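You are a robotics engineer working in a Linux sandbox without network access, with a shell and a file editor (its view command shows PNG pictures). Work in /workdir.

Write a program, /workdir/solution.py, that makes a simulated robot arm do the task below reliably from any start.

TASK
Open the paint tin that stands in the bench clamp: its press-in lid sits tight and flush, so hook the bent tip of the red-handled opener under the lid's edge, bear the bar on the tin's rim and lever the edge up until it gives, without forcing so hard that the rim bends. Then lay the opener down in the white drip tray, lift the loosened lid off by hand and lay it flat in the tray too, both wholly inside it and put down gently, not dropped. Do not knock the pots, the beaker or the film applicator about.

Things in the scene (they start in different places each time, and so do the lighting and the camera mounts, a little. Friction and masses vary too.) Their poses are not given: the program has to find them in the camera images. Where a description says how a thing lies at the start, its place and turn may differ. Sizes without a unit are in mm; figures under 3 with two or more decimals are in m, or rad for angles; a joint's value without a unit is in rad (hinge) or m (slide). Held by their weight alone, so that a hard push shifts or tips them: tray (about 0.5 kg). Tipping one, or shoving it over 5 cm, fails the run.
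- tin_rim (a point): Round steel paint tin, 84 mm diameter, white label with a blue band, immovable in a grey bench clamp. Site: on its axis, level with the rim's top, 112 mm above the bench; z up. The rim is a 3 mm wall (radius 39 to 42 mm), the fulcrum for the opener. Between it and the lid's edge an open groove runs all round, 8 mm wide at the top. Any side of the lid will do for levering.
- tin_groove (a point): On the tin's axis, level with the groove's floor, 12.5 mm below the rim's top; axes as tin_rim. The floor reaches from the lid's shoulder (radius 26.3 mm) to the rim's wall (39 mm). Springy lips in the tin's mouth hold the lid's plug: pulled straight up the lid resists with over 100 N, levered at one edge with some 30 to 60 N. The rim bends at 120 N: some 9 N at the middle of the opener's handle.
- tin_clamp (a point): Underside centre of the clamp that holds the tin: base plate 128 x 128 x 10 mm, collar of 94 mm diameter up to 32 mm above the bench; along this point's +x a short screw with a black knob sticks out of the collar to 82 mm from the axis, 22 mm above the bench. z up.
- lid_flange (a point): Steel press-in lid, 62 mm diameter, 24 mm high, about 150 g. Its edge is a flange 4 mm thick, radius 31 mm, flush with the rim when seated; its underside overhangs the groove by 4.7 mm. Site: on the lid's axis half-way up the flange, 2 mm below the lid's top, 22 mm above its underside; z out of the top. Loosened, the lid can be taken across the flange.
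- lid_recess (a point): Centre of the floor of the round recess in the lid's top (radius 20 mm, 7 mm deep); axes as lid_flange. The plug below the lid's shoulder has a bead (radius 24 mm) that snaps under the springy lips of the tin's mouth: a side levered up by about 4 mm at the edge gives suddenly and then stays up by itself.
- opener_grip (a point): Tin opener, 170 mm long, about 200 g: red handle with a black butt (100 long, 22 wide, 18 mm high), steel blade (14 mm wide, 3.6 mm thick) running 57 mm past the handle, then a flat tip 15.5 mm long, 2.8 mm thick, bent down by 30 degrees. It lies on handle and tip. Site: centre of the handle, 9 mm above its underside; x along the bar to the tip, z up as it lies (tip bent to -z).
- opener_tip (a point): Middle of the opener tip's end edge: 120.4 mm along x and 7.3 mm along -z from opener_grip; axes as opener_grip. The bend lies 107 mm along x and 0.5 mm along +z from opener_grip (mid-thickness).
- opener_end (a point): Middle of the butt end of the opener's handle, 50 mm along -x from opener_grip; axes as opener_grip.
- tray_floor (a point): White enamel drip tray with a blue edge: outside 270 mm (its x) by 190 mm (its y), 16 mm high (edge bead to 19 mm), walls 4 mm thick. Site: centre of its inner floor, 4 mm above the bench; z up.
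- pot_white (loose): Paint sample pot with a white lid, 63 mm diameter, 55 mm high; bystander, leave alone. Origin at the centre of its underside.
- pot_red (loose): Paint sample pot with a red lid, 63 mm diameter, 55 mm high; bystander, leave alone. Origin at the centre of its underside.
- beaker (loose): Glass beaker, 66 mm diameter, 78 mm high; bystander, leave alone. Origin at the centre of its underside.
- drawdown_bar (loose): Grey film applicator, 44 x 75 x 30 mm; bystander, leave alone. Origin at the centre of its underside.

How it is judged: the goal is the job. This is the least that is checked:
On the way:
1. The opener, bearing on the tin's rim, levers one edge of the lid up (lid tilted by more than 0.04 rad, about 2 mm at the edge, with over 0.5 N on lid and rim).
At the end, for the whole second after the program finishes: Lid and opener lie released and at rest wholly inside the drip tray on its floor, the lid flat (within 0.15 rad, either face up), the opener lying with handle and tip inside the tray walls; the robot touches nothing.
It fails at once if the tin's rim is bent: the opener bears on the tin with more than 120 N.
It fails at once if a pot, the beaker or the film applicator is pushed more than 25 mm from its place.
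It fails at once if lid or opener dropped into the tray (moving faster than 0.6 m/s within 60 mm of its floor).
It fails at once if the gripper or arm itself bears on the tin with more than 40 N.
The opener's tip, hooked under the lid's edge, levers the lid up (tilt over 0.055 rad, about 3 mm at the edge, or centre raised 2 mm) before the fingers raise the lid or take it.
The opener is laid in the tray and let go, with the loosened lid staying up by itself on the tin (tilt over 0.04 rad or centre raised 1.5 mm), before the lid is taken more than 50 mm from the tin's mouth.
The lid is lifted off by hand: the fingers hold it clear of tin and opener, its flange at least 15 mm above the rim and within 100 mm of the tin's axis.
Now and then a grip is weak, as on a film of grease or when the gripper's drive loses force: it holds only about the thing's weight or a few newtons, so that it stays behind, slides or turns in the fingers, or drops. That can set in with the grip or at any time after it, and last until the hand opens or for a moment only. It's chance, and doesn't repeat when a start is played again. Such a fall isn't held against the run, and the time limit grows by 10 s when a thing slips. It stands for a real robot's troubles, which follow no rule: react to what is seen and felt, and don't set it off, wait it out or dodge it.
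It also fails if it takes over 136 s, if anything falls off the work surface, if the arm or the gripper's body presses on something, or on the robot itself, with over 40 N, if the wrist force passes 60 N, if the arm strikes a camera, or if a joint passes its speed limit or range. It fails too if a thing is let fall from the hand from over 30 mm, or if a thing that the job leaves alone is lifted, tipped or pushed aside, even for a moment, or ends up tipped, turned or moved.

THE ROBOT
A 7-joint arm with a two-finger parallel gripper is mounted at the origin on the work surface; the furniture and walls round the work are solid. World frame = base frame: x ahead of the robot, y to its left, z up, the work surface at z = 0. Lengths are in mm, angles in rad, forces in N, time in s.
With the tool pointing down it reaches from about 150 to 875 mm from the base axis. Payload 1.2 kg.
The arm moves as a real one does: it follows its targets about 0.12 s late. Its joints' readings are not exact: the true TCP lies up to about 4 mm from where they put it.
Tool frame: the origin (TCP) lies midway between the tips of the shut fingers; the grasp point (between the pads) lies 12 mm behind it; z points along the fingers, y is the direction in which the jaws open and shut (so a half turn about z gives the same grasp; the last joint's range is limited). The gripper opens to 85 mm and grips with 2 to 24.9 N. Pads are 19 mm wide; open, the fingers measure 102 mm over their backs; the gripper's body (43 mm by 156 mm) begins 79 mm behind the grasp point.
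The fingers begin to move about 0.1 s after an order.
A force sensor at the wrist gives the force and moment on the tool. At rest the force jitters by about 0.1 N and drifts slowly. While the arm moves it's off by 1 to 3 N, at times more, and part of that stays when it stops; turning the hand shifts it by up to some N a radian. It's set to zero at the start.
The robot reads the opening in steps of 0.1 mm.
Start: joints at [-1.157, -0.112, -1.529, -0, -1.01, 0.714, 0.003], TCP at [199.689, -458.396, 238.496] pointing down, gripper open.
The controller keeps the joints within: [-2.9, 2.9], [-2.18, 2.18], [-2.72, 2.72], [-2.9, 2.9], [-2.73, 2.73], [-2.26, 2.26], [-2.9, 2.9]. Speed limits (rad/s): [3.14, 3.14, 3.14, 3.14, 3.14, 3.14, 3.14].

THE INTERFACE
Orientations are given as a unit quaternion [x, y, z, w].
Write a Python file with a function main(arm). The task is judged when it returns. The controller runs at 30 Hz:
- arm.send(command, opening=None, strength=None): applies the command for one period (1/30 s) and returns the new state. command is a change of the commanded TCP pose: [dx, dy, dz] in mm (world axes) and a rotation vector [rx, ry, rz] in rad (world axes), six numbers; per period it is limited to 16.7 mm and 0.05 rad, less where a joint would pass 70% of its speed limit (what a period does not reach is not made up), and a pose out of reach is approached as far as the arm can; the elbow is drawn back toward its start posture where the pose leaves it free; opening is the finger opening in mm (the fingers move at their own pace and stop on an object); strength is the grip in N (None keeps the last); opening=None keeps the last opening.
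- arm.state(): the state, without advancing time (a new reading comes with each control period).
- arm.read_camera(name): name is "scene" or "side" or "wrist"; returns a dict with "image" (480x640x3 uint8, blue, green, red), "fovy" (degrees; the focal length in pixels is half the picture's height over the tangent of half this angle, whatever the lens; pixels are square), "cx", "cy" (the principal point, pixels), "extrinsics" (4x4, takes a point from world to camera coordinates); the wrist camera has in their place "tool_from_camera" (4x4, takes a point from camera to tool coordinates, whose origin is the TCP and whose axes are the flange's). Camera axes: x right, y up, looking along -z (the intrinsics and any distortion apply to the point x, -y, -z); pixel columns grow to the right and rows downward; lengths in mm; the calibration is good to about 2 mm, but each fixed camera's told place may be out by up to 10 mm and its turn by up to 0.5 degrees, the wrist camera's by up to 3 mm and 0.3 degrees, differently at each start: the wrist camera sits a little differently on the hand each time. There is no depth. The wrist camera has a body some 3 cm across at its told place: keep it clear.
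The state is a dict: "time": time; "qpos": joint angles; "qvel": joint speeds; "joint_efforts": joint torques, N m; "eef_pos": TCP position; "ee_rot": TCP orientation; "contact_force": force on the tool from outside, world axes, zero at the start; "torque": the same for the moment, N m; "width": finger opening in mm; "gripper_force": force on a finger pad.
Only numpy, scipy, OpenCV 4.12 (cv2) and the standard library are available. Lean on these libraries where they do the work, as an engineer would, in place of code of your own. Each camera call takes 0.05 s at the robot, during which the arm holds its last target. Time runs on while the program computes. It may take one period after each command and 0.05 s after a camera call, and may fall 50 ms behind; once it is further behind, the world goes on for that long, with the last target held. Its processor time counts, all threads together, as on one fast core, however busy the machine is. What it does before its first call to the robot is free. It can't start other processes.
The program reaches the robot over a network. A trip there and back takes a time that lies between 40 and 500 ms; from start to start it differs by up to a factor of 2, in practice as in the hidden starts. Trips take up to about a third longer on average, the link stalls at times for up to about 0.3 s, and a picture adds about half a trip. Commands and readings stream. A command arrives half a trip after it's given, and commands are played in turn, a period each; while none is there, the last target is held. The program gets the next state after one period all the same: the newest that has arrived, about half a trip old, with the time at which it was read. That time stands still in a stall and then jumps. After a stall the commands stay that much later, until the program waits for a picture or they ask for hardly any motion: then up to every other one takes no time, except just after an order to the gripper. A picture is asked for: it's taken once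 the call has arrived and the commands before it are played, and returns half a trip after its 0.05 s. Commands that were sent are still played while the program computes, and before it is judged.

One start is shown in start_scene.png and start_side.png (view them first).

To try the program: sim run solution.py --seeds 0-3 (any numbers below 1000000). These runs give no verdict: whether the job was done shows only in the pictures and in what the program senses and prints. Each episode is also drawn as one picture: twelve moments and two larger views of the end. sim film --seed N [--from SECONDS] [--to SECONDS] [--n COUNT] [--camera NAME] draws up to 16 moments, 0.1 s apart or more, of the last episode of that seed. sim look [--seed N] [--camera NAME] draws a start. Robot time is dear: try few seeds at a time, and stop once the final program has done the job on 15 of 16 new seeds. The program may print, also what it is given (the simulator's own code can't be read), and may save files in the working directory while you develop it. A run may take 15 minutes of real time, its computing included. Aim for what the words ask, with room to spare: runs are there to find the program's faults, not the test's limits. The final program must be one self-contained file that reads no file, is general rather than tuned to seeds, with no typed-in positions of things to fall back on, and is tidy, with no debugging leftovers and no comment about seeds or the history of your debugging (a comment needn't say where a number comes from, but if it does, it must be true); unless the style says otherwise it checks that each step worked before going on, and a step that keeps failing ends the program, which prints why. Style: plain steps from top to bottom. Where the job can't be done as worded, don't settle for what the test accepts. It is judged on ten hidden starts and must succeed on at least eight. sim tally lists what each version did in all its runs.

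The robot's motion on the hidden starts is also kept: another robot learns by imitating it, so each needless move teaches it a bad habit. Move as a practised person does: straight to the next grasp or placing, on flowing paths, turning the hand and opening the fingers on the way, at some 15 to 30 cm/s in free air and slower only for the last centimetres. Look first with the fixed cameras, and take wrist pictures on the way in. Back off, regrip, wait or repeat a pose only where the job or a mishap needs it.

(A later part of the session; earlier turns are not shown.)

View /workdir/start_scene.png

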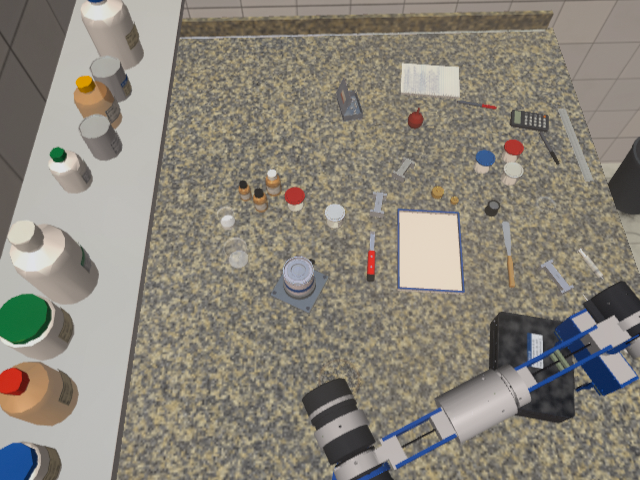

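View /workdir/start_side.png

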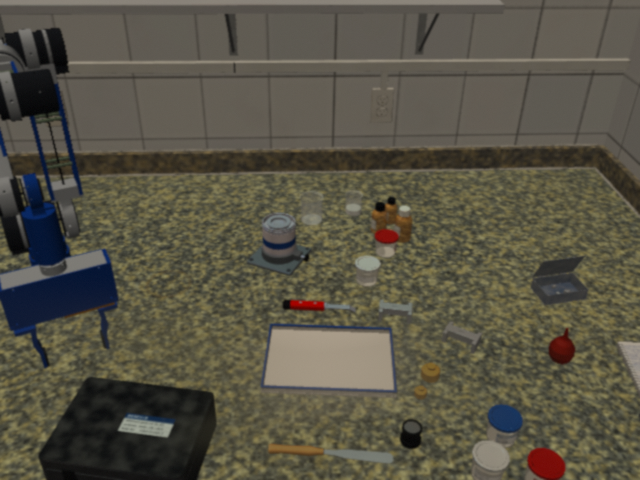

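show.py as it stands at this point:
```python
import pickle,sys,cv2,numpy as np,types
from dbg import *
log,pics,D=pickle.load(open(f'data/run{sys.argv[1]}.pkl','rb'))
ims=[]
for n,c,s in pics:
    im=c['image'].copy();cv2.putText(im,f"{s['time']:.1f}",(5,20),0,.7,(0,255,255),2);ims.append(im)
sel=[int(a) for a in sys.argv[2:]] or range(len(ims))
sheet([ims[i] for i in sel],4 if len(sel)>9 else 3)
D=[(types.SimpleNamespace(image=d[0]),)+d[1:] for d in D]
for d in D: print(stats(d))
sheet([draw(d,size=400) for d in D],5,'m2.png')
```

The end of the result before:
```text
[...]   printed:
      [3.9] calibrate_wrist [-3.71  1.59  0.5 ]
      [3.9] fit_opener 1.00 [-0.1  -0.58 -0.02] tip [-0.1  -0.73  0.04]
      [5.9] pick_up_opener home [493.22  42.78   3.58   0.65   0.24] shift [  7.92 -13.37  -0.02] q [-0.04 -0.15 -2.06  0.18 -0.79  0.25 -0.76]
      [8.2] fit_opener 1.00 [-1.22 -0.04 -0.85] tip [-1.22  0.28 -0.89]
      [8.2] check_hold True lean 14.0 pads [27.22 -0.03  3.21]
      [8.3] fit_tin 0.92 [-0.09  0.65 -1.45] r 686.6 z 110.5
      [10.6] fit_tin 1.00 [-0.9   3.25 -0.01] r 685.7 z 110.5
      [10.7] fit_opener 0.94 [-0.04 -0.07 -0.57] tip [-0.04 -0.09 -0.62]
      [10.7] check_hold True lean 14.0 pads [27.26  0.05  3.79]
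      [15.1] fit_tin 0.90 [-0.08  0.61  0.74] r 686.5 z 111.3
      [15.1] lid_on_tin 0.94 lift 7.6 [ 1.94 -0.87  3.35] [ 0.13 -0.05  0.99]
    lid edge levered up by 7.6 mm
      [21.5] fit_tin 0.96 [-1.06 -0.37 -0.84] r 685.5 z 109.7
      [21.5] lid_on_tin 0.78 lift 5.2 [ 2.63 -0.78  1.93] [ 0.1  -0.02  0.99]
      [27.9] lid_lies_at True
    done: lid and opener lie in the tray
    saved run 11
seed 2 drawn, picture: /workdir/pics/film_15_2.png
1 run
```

```bash
cd /workdir; sim run dev.py --seeds 48,49,8,148
```

View /workdir/pics/film_15_2.png

```text
seed 48: ran (29.6 s, 0.17 s of it while the program computed)
  peaks (forces smoothed over 0.04 s; joint_speed as a share of its limit): {'wrist_N': 3.33, 'joint_speed': 0.43}
  printed:
      [3.5] calibrate_wrist [ 1.01 -0.72 -0.68]
      [3.5] fit_opener 1.00 [-0.17 -0.19 -0.61] tip [-0.18  0.4  -0.63]
      [5.4] pick_up_opener home [561.96 -42.19   2.99  -1.62   0.24] shift [ 5.73  7.17 -0.61] q [ 0.1   0.21 -1.7  -0.25 -0.79  0.48  1.79]
      [9.1] fit_opener 1.00 [-0.59 -0.08 -0.63] tip [-0.56  0.14 -0.  ]
      [9.1] check_hold True lean 13.7 pads [26.6   0.04  2.86]
      [9.1] fit_tin 0.92 [ 1.87  1.25 -0.59] r 527.7 z 110.8
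      [11.0] fit_tin 1.00 [-0.52 -0.13  0.77] r 527.2 z 111.6
      [11.1] fit_opener 1.00 [ 0.02 -0.01 -0.26] tip [ 0.02 -0.05 -0.32]
      [11.1] check_hold True lean 13.7 pads [26.58  0.06  3.13]
      [15.4] fit_tin 0.97 [-0.43 -0.59 -0.05] r 527.2 z 110.7
      [15.4] lid_on_tin 0.95 lift 7.6 [ 1.77 -0.26  3.57] [ 0.12 -0.03  0.99]
    lid edge levered up by 7.6 mm
      [21.9] fit_tin 0.93 [-1.57  0.06 -0.82] r 526.1 z 110.0
      [21.9] lid_on_tin 0.79 lift 7.3 [ 2.84 -0.68  3.41] [0.13 0.   0.99]
      [28.1] lid_lies_at True
    done: lid and opener lie in the tray
    saved run 12
seed 49: ran (28.74 s, 0.11 s of it while the program computed)
  peaks (forces smoothed over 0.04 s; joint_speed as a share of its limit): {'wrist_N': 3.29, 'joint_speed': 0.53}
  printed:
      [3.5] calibrate_wrist [-0.31  1.9   0.65]
      [3.5] fit_opener 1.00 [-0.14 -0.36 -1.11] tip [-0.14 -0.63 -1.15]
      [5.6] pick_up_opener home [497.64 -23.36   2.48  -1.17   0.24] shift [ 5.35 -7.52 -1.11] q [ 0.15 -0.04 -1.96 -0.26 -0.81  0.35  1.42]
      [8.5] fit_opener 0.97 [-0.5   0.06  0.09] tip [-0.49 -0.2   0.36]
      [8.5] check_hold True lean 13.9 pads [26.5   0.01  2.21]
      [8.6] fit_tin 0.92 [-0.17 -1.85 -0.24] r 584.1 z 110.6
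      [10.5] fit_tin 1.00 [-0.42  1.62  0.96] r 583.7 z 111.6
      [10.6] fit_opener 0.79 [ 0.08  0.   -0.04] tip [ 0.04 -0.17 -0.73]
      [10.6] check_hold True lean 14.2 pads [26.41  0.04  2.41]
      [14.9] fit_tin 0.94 [0.01 1.04 1.1 ] r 584.2 z 111.7
      [14.9] lid_on_tin 0.93 lift 7.9 [ 1.68 -0.71  3.54] [ 0.13 -0.05  0.99]
    lid edge levered up by 7.9 mm
      [21.2] fit_tin 0.93 [-0.54  0.59 -0.17] r 583.6 z 110.5
      [21.2] lid_on_tin 0.79 lift 7.2 [ 2.83 -1.    3.16] [ 0.13 -0.02  0.99]
      [27.3] lid_lies_at True
    done: lid and opener lie in the tray
    saved run 13
seed 8: ran (33.62 s, 0.11 s of it while the program computed)
  peaks (forces smoothed over 0.04 s; joint_speed as a share of its limit): {'wrist_N': 3.6, 'joint_speed': 0.56}
  printed:
      [3.9] calibrate_wrist [-2.32  0.27  1.13]
      [3.9] fit_opener 1.00 [-0.08 -0.52 -1.26] tip [-0.08 -0.55 -1.29]
      [5.9] pick_up_opener home [ 562.9  -157.9     2.34   -3.08    0.24] shift [-11.28  11.07  -1.26] q [-0.22  0.43 -1.42 -0.07 -0.82  0.7   2.86]
      [10.7] fit_opener 1.00 [ 1.07  0.93 -0.46] tip [ 1.   -3.42 -0.32]
      [10.7] check_hold True lean 13.9 pads [24.95 -0.03  2.8 ]
      [10.8] fit_tin 0.91 [ 3.51 -2.29  0.2 ] r 624.4 z 110.9
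      [13.0] fit_tin 0.99 [-1.37  1.29  1.2 ] r 623.0 z 112.1
      [13.0] fit_opener 1.00 [ 0.14  0.01 -0.11] tip [ 0.14 -0.09 -0.19]
      [13.0] check_hold True lean 14.0 pads [24.8  -0.02  2.93]
      [17.6] fit_tin 0.91 [-0.09  2.83  1.21] r 624.3 z 112.2
      [17.6] lid_on_tin 1.00 lift 7.8 [ 1.69 -0.73  3.66] [ 0.12 -0.06  0.99]
    lid edge levered up by 7.8 mm
      [25.0] fit_tin 0.96 [-1.24 -0.67 -1.19] r 623.2 z 109.7
      [25.0] lid_on_tin 0.80 lift 6.9 [ 2.76 -1.18  3.12] [ 0.12 -0.02  0.99]
      [32.0] lid_lies_at True
    done: lid and opener lie in the tray
    saved run 15
seed 148: ran (32.38 s, 0.1 s of it while the program computed)
  peaks (forces smoothed over 0.04 s; joint_speed as a share of its limit): {'wrist_N': 4.97, 'joint_speed': 0.56}
  printed:
      [4.3] calibrate_wrist [0.24 0.75 0.74]
      [4.3] fit_opener 1.00 [-0.16 -0.19 -0.48] tip [-0.16  0.11 -0.45]
      [6.3] pick_up_opener home [531.72  73.74   3.12  -2.39   0.24] shift [ 7.08  7.61 -0.48] q [ 0.23  0.3  -1.58 -0.12 -0.85  0.63  2.65]
      [10.6] fit_opener 0.99 [ 0.1  -0.04 -0.74] tip [ 0.1  -0.02 -0.6 ]
      [10.6] check_hold True lean 13.9 pads [25.91  0.04  3.06]
      [10.7] fit_tin 0.91 [ 3.39 -1.77 -1.23] r 719.6 z 110.3
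      [12.8] fit_tin 1.00 [-0.73  1.13  0.75] r 718.8 z 111.0
      [12.8] fit_opener 0.86 [ 0.13 -0.04 -0.26] tip [ 0.13  0.02 -0.2 ]
      [12.8] check_hold True lean 13.9 pads [25.78  0.07  3.31]
      [17.5] fit_tin 0.99 [-1.2   1.09  1.18] r 718.4 z 111.5
      [17.5] lid_on_tin 0.93 lift 7.7 [1.79 0.66 3.77] [0.12 0.02 0.99]
    lid edge levered up by 7.7 mm
      [23.9] fit_tin 0.94 [-1.51 -1.42 -0.49] r 718.1 z 109.8
      [23.9] lid_on_tin 0.80 lift 7.1 [2.87 0.55 2.8 ] [0.13 0.04 0.99]
      [30.8] lid_lies_at True
    done: lid and opener lie in the tray
    saved run 14
seed 8 drawn, picture: /workdir/pics/film_19_8.png
seed 48 drawn, picture: /workdir/pics/film_19_48.png
seed 49 drawn, picture: /workdir/pics/film_19_49.png
seed 148 drawn, picture: /workdir/pics/film_19_148.png
4 run
```

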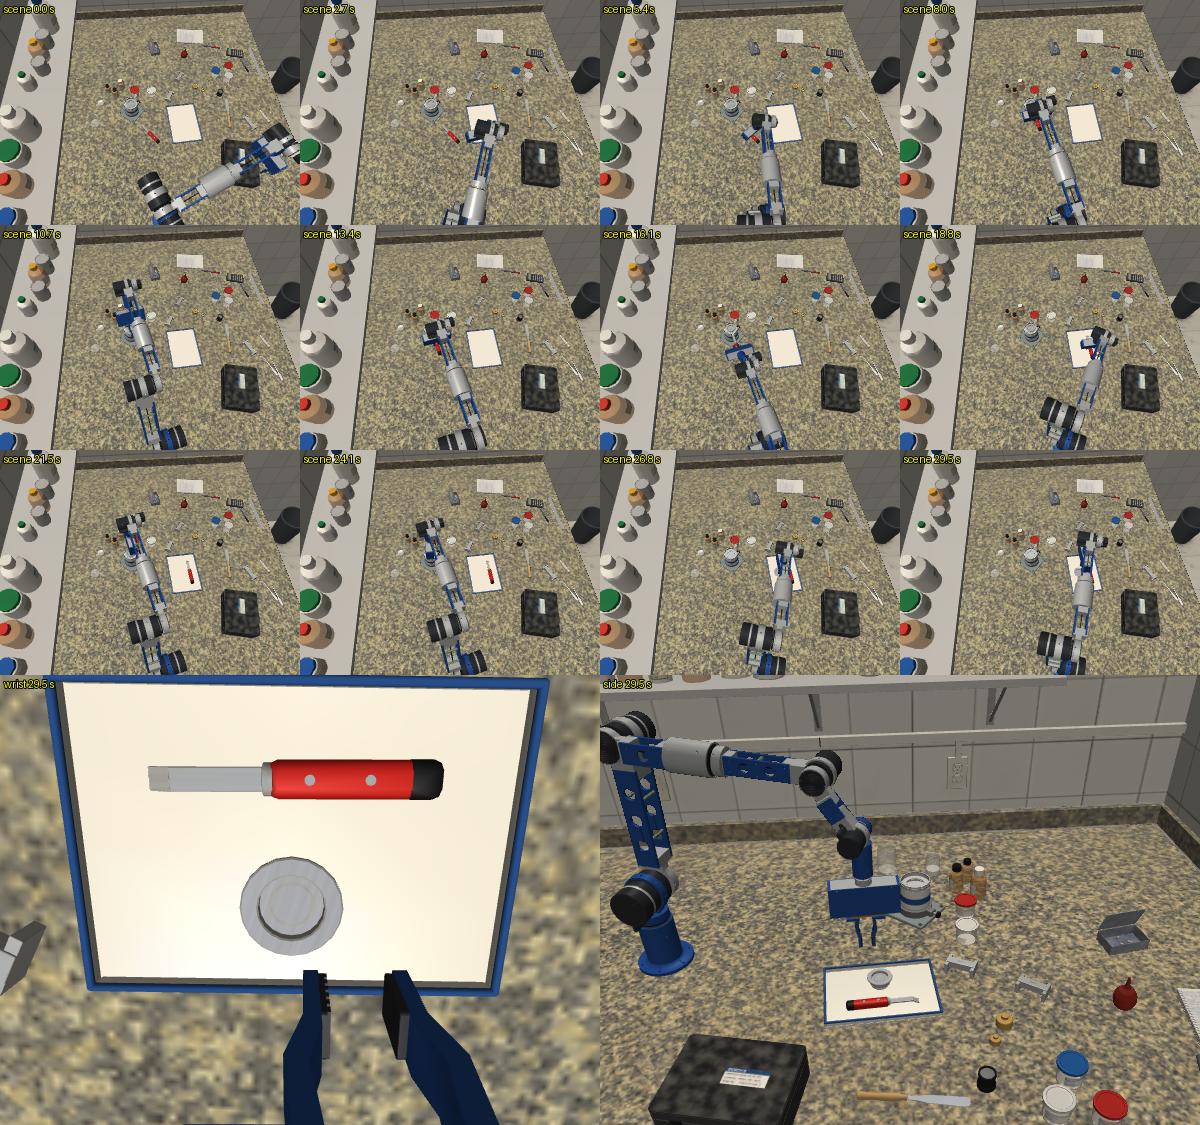

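```bash
cd /workdir; cat t1.py | head -30; sim run dev.py --seeds 59,102,162,122 | grep -vE "calibrate|fit_opener"
```

```text
from lib import *
import pickle,glob
np.set_printoptions(precision=0,suppress=True,linewidth=160)
d=pickle.load(open(glob.glob('data/p0*')[0],'rb'));c=d['scene'];rs=[]
for i in [1,2,3,4,5,6]+list(range(8,172)):
    v=fixed_view(dict(c,image=cv2.imread(f'pics/look_{i}.png')));seed=i-1 if i<7 else i-2
    tr,op,ti=spot_tray(v),spot_opener(v),spot_tin(v)
    if tr is None or op is None or ti is None: print(seed,'FAIL',tr,op,ti);continue
    rel=(ti-op[0])@turned(op[1]);r=np.hypot(*ti[:2]);rs.append(r)
    cl=np.hypot(max(0,abs(rel[0]-3)-24),max(0,abs(rel[1])-78))-42
    if cl<15 or r<505 or r>690: print(seed,'clear',round(cl),rel[:2],'r',round(r),'q7',round(wrap(azimuth(op[0])-op[1])/DEG))
print(np.percentile(rs,[0,10,25,50,75,100]))
seed 59: ran (29.22 s, 0.23 s of it while the program computed)
  peaks (forces smoothed over 0.04 s; joint_speed as a share of its limit): {'wrist_N': 3.18, 'joint_speed': 0.44}
  printed:
      [5.2] pick_up_opener home [430.4  -59.99   2.67  -1.63   0.24] shift [16.35  3.14 -0.93] q [ 0.09 -0.12 -2.03 -0.25 -0.88  0.4   1.81]
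      [8.8] check_hold True lean 13.8 pads [26.41  0.03  2.29]
      [8.9] fit_tin 0.91 [ 0.97 -0.78 -0.16] r 512.4 z 110.9
      [11.0] fit_tin 0.97 [-3.08 -0.11  1.13] r 509.3 z 112.0
      [11.0] check_hold True lean 14.2 pads [26.43  0.08  2.68]
      [15.4] fit_tin 0.51 [-3.01 -0.87  1.54] r 509.4 z 112.4
      [15.4] lid_on_tin 0.88 lift 9.5 [ 2.61 -1.02  5.13] [ 0.12 -0.08  0.99]
    lid edge levered up by 9.5 mm
      [21.6] fit_tin 0.94 [-1.53  0.81 -0.78] r 510.9 z 110.1
      [21.6] lid_on_tin 0.79 lift 6.5 [ 2.49 -1.26  3.12] [ 0.1  -0.03  0.99]
      [27.7] lid_lies_at True
    done: lid and opener lie in the tray
    saved run 16
seed 102: ran (52.94 s, 0.23 s of it while the program computed)
  peaks (forces smoothed over 0.04 s; joint_speed as a share of its limit): {'wrist_N': 8.15, 'joint_speed': 0.79}
  printed:
      [5.9] pick_up_opener home [582.42 -13.69   3.12  -2.08   0.24] shift [ 8.   -8.22 -0.48] q [ 0.11  0.34 -1.54 -0.2  -0.81  0.6   2.24]
      [10.3] check_hold True lean 14.1 pads [26.88 -0.    3.06]
      [10.4] fit_tin 1.00 [ 3.42  2.63 -0.76] r 486.9 z 110.8
      [12.5] fit_tin 0.99 [-2.1  -0.83  1.26] r 484.8 z 112.0
      [12.5] check_hold True lean 11.2 pads [26.14 -0.09  1.79]
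      [17.1] fit_tin 0.65 [ 0.19 -1.98 -0.89] r 487.1 z 109.9
      [17.1] lid_on_tin 0.95 lift 1.0 [0.81 0.5  0.72] [ 0.   -0.01  1.  ]
    lid edge levered up by 1.0 mm
    the opener slipped or the lid did not give: taking a fresh grip
      [27.6] pick_up_opener home [584.29 -10.44   2.37  -2.08   0.24] shift [ 8.   -8.22 -0.48] q [ 0.12  0.35 -1.53 -0.2  -0.81  0.6   2.24]
      [32.0] check_hold True lean 14.0 pads [25.39  0.04  2.61]
      [32.0] fit_tin 0.83 [ 0.72  0.18 -0.38] r 487.6 z 110.4
      [34.2] fit_tin 0.90 [-1.88 -1.74  0.96] r 485.7 z 111.3
      [34.2] check_hold True lean 13.9 pads [25.31  0.05  2.6 ]
      [38.7] fit_tin 0.93 [-0.16 -0.99  1.16] r 487.5 z 111.5
      [38.7] lid_on_tin 0.93 lift 7.7 [1.79 0.5  3.77] [0.12 0.01 0.99]
    lid edge levered up by 7.7 mm
      [45.0] fit_tin 0.93 [-1.53  0.01  0.67] r 486.1 z 111.0
      [45.0] lid_on_tin 0.78 lift 7.9 [2.97 0.21 3.19] [0.15 0.04 0.99]
      [51.3] lid_lies_at True
    done: lid and opener lie in the tray
    saved run 19
seed 162: ran (37.72 s, 0.21 s of it while the program computed)
  peaks (forces smoothed over 0.04 s; joint_speed as a share of its limit): {'wrist_N': 13.11, 'joint_speed': 0.54}
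  printed:
      [5.8] pick_up_opener home [617.72  42.25   3.27  -1.19   0.24] shift [ 4.72 -0.07 -0.33] q [ 0.23  0.28 -1.62 -0.26 -0.74  0.47  1.5 ]
      [9.2] check_hold True lean 14.0 pads [27.74  0.08  3.08]
      [9.3] fit_tin 0.90 [ 1.85 -3.15 -0.64] r 469.3 z 111.0
      [11.3] fit_tin 0.71 [-2.67 -0.53  1.38] r 466.6 z 112.4
      [11.3] check_hold True lean 13.6 pads [27.71  0.1   3.27]
      [15.7] fit_tin 0.72 [-0.32 -0.79  0.81] r 468.9 z 111.8
      [15.7] lid_on_tin 0.79 lift 5.9 [1.46 0.04 3.24] [0.09 0.   1.  ]
    lid edge levered up by 5.9 mm
      [21.4] fit_tin 0.87 [-0.98 -0.53 -0.09] r 468.3 z 110.9
      [21.4] lid_on_tin 0.86 lift 5.6 [2.49 0.03 2.08] [0.11 0.02 0.99]
    the lid did not get to its place in the tray: fetching it
      [27.0] find_fallen_lid None
      [30.4] fit_tin 0.83 [0.18 0.57 0.15] r 468.5 z 111.1
      [30.4] lid_on_tin 0.66 lift 14.1 [2.39 0.42 3.78] [0.33 0.04 0.94]
      [36.2] lid_lies_at True
    done: lid and opener lie in the tray
    saved run 18
seed 122: ran (29.56 s, 0.16 s of it while the program computed)
  peaks (forces smoothed over 0.04 s; joint_speed as a share of its limit): {'wrist_N': 3.45, 'joint_speed': 0.47}
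  printed:
      [6.0] pick_up_opener home [607.39  94.07   3.58  -0.75   0.24] shift [ 4.2  -1.45 -0.02] q [ 0.3   0.21 -1.71 -0.24 -0.72  0.39  1.13]
      [8.6] check_hold True lean 14.3 pads [27.05 -0.02  3.44]
      [8.7] fit_tin 0.92 [ 1.38 -3.35 -1.7 ] r 712.0 z 110.3
      [10.7] fit_tin 0.99 [-0.23  3.11  0.35] r 711.8 z 110.6
      [10.8] check_hold True lean 14.2 pads [27.01  0.04  4.01]
      [15.1] fit_tin 0.91 [-0.07  1.11  1.05] r 711.9 z 111.3
      [15.1] lid_on_tin 0.94 lift 7.7 [1.89 0.85 3.54] [0.13 0.03 0.99]
    lid edge levered up by 7.7 mm
      [21.7] fit_tin 0.93 [-0.59  0.8  -0.8 ] r 711.4 z 109.5
      [21.7] lid_on_tin 0.76 lift 6.4 [2.81 0.94 2.42] [0.12 0.05 0.99]
      [28.1] lid_lies_at True
    done: lid and opener lie in the tray
    saved run 17
seed 59 drawn, picture: /workdir/pics/film_23_59.png
seed 102 drawn, picture: /workdir/pics/film_23_102.png
seed 122 drawn, picture: /workdir/pics/film_23_122.png
seed 162 drawn, picture: /workdir/pics/film_23_162.png
4 run
```

```bash
cd /workdir; cat tr.py; python3 show.py 19 2 3 4 7 8 9; cp m.png a.png; cp m2.png a2.png; python3 tr.py 19 10 18 4
```

View /workdir/a.png

```text
import pickle,sys,numpy as np
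from scipy.spatial.transform import Rotation
np.set_printoptions(precision=1,suppress=True,linewidth=160)
log,pics,D=pickle.load(open(f'data/run{sys.argv[1]}.pkl','rb'))
a,b=float(sys.argv[2]),float(sys.argv[3])
for l in log[::int(sys.argv[4]) if len(sys.argv)>4 else 4]:
    s=l[0]
    if a<s['time']<b: print(f"{s['time']:.2f}",s['eef_pos'],round(np.degrees(np.arcsin(-Rotation.from_quat(s['ee_rot']).as_matrix()[2,0]))),s['contact_force'],np.round(s['torque']*100),f"w{s['width']:.1f} g{s['gripper_force']:.0f}")
+0.44(15) -0.03(15) +0.32(15) +0.34(15) +0.06(15) +0.53(11)
+0.03(16) +0.03(16) -0.13(10) -0.13(10) +0.02(20)
+0.01(16) +0.08(16) -0.34(10) -0.42(10) -0.04(19)
-0.29(5) +0.16(39) - +0.15(42)
+0.33(38) - +0.55(37) -
+0.06(16) -0.03(11) -1.68(0) -0.18(10) +0.16(19)
+0.61(4) +0.42(9) +0.13(27)
- - -0.07(37)
+0.05(16) +0.04(16) -0.14(10) -0.25(10) +0.03(20)
+0.06(16) +0.04(16) -0.56(9) -0.35(10) +0.00(20)
- -0.06(6) +0.01(33)
-0.04(34) -0.02(38) -
+0.03(16) +0.01(16) -0.76(10) -0.19(10) +0.00(20)
-0.08(7) -0.09(18) +0.05(40)
- - -0.04(37)
-0.21(54) -0.20(66) -0.01(40)
+0.43(15) -0.04(15) +0.13(40) -0.15(23)
-0.03(60)
-0.78(20)
10.51 [370.5   6.7 140.5] 14 [ 0.1 -0.1 -1.7] [-12.  16.   0.] w21.8 g25
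10.64 [370.6   6.7 140.2] 14 [-0.  -0.  -1.6] [-12.  16.   0.] w21.8 g25
10.68 [370.6   6.7 140.2] 14 [ 0.   0.1 -1.4] [-12.  16.   0.] w21.8 g25
10.92 [370.6   6.8 139.6] 14 [ 0.3 -0.3 -1.2] [-12.  15.  -0.] w21.8 g25
11.04 [368.6   7.3 137.9] 12 [-0.7  0.  -1.6] [-12.  20.   1.] w21.8 g25
11.18 [372.    9.7 142.8] 8 [-0.1  0.2 -1.7] [-8. 11.  0.] w21.8 g25
11.21 [373.2  10.7 144.4] 6 [-0.3  0.9 -2.4] [-7.  9.  1.] w21.8 g25
11.40 [382.5  19.9 154.5] -3 [ 0.4  0.2 -2.6] [-1. -8. -0.] w21.8 g25
11.58 [389.   26.5 163.3] -12 [ 0.3  0.6 -1.9] [ 11. -11.   1.] w21.8 g25
11.68 [393.   29.1 168. ] -17 [ 0.2 -0.  -1.8] [ 16. -19.   0.] w21.8 g25
11.73 [394.9  30.6 170.2] -20 [ 0.   0.1 -2.1] [ 19. -21.   1.] w21.8 g25
12.63 [397.3  30.4 181.7] -28 [-0.1  0.  -1.7] [ 25. -30.   0.] w21.8 g25
12.78 [397.5  30.4 181.6] -28 [-0.1 -0.2 -1.8] [ 26. -29.   0.] w21.8 g25
12.92 [397.1  30.2 181.6] -28 [ 0.2 -0.1 -1.6] [ 26. -30.   0.] w21.8 g25
13.03 [397.   30.1 181.8] -28 [ 0.1  0.1 -1.7] [ 27. -29.   0.] w21.8 g25
13.16 [397.   29.6 181.8] -28 [ 0.  -0.1 -1.6] [ 25. -28.   0.] w21.8 g25
13.32 [397.   28.2 180.6] -29 [-0.1 -0.  -1.6] [ 26. -30.  -0.] w21.8 g25
13.42 [397.7  27.6 178.4] -30 [ 0.3 -0.3 -2.2] [ 27. -30.   0.] w21.8 g25
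13.54 [395.6  27.8 177. ] -31 [-0.4 -0.6 -0.4] [ 19. -27.  -1.] w21.8 g25
13.68 [395.8  29.  174.6] -31 [-1.5 -0.3 -1.9] [ 23. -16.  -4.] w21.8 g25
13.78 [396.2  29.3 172. ] -31 [-1.6 -2.1 -0.8] [-18.  14.   1.] w21.8 g25
13.94 [393.8  29.1 165.3] -29 [-1.7 -1.8 -1.1] [-21.  20.  -0.] w21.8 g25
14.08 [390.8  26.9 160.9] -26 [-1.7 -1.6 -1.7] [-26.  30.  -1.] w21.8 g25
14.20 [388.3  25.  156.7] -23 [-2.5 -2.1 -1.3] [-32.  38.  -0.] w21.8 g25
14.28 [386.8  23.9 153.8] -21 [-2.8 -2.  -1.1] [-36.  43.  -0.] w21.8 g25
14.46 [383.4  20.9 146.7] -16 [-3.  -2.6 -0.4] [-41.  60.  -1.] w21.8 g25
14.62 [381.2  18.2 139.5] -11 [-3.3 -2.4 -1.1] [-39.  67.   2.] w21.8 g25
14.74 [380.1  17.2 134.4] -8 [-3.5 -2.  -2.9] [-41.  61.   2.] w21.8 g25
14.92 [379.1  16.6 126.6] -4 [-2.6 -2.1 -3.8] [-42.  58.   1.] w21.8 g25
15.03 [378.1  16.1 121.7] 0 [-1.7 -2.  -4.2] [-48.  63.   0.] w21.8 g25
15.12 [377.4  15.8 117.8] 2 [-2.3 -1.1 -4.2] [-51.  66.   1.] w21.8 g25
15.32 [376.5  15.8 109.5] 7 [-2.2 -1.9 -4.1] [-59.  76.   1.] w21.8 g25
15.44 [376.2  16.  104.1] 10 [-2.6 -1.4 -4.2] [-65.  82.   1.] w21.8 g25
15.57 [376.4  16.6  98.3] 14 [-2.  -1.6 -4. ] [-68.  85.   2.] w21.8 g25
15.71 [377.1  17.5  92.7] 18 [-2.  -1.  -4.9] [-70.  89.   2.] w21.8 g25
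15.84 [378.1  18.6  87.2] 21 [-1.1 -1.5 -5.9] [-79.  97.   1.] w21.8 g25
15.98 [379.5  20.   81.5] 25 [-1.6 -0.9 -5.5] [-81. 102.   2.] w21.8 g25
16.11 [381.3  21.4  76.7] 29 [-1.8 -1.8 -5.7] [-80. 102.   3.] w21.8 g25
16.19 [382.5  22.2  73.5] 31 [-1.9 -1.4 -6.1] [-87. 108.   3.] w21.8 g25
16.35 [385.2  24.   67.5] 35 [-1.6 -0.8 -5.5] [-88. 114.   7.] w21.8 g25
17.16 [392.4  27.2  64.4] 41 [-5.1 -2.6 -6.1] [-115.  164.   26.] w21.8 g25
17.23 [392.4  27.2  64.4] 41 [-4.8 -2.5 -6. ] [-115.  164.   26.] w21.8 g25
17.42 [392.4  27.2  64.4] 41 [-4.8 -2.5 -6.2] [-116.  164.   26.] w21.8 g25
17.54 [392.4  27.3  64.3] 41 [-4.9 -2.7 -5.5] [-112.  159.   26.] w21.8 g25
17.67 [392.1  27.5  64.5] 41 [-4.6 -2.4 -5.2] [-100.  141.   22.] w21.8 g25
17.78 [391.7  27.   66.1] 39 [-3.7 -1.7 -6. ] [-100.  136.   18.] w21.8 g25
17.92 [390.4  26.3  69.6] 37 [-1.1 -1.1 -5.7] [-88. 109.   4.] w21.8 g25
```

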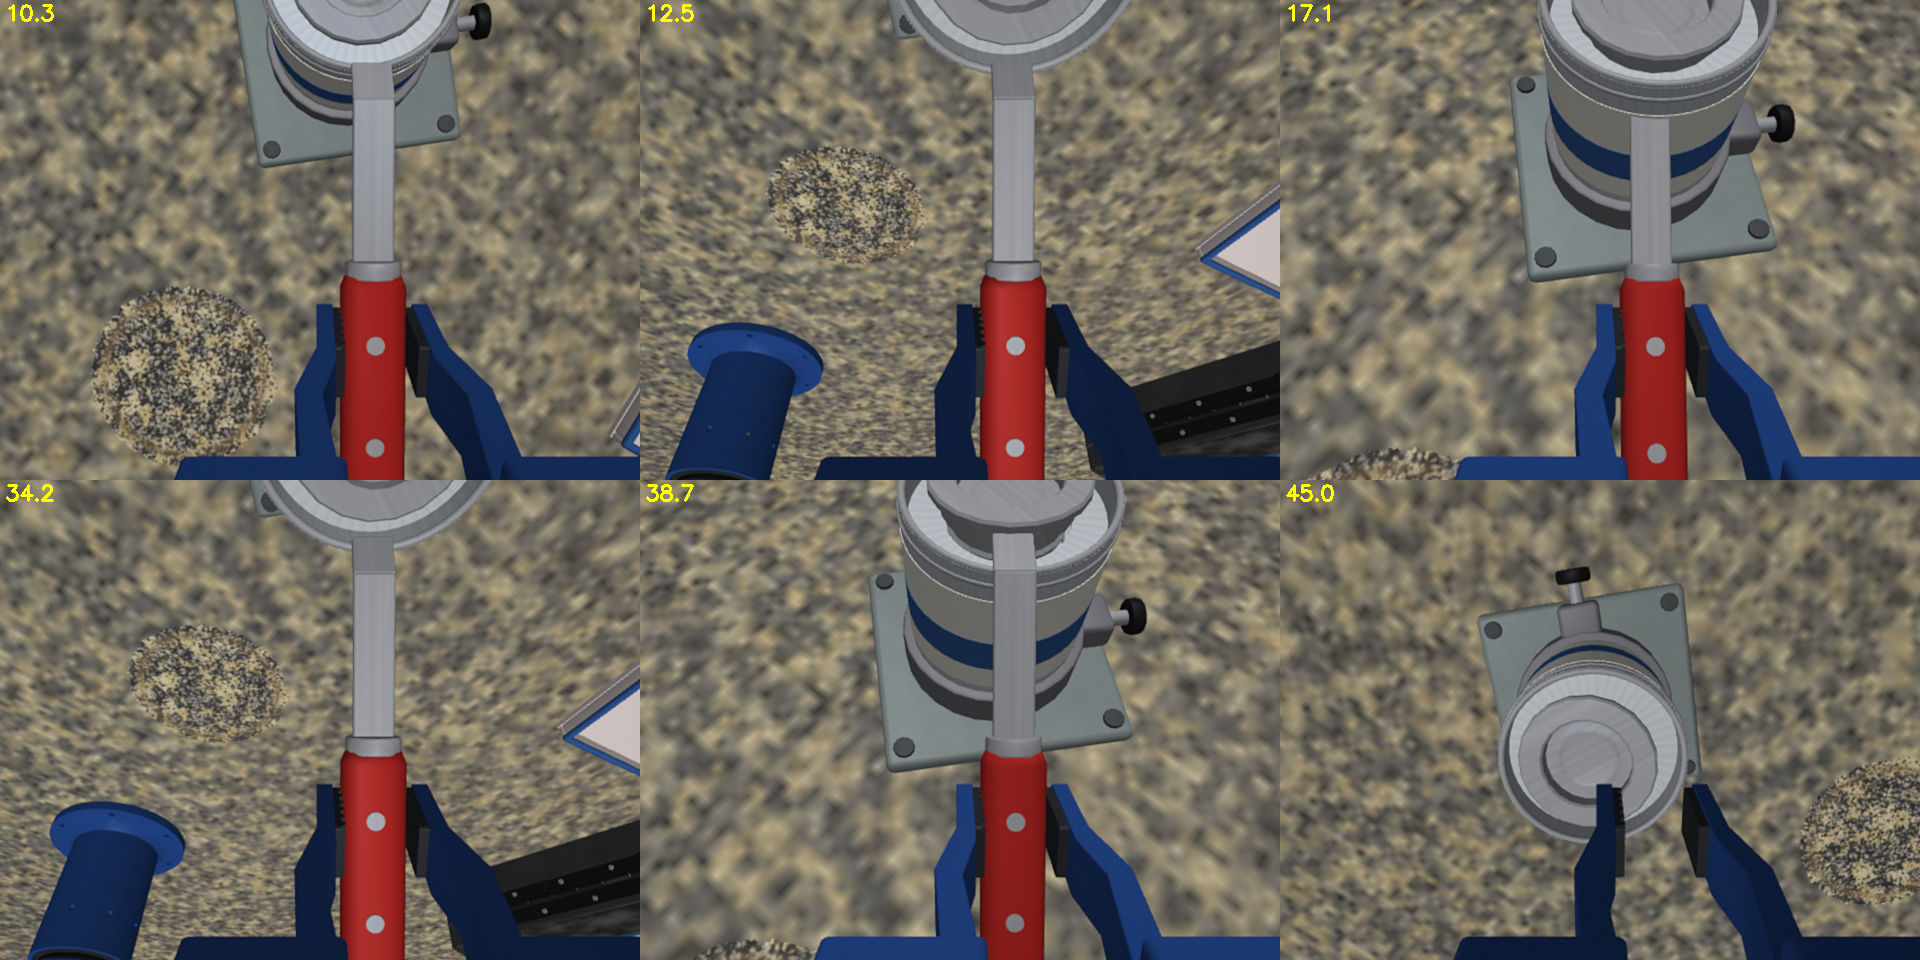

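```bash
cd /workdir; cat > t8.py <<'E'
import pickle,sys,cv2,numpy as np
rows=[]
for run in [5,6,8,11,12,13,14,15,16,17,18,19]:
  log,pics,D=pickle.load(open(f'data/run{run}.pkl','rb'))
  row=[]
  for i in (1,2,3,4):
    row.append(cv2.resize(pics[i][1]['image'][20:140,320:430],None,fx=1.4,fy=1.4,interpolation=cv2.INTER_CUBIC))
  rows.append(np.vstack(row))
cv2.imwrite('m.png',np.hstack(rows))
E
python3 t8.py
```

View /workdir/m.png

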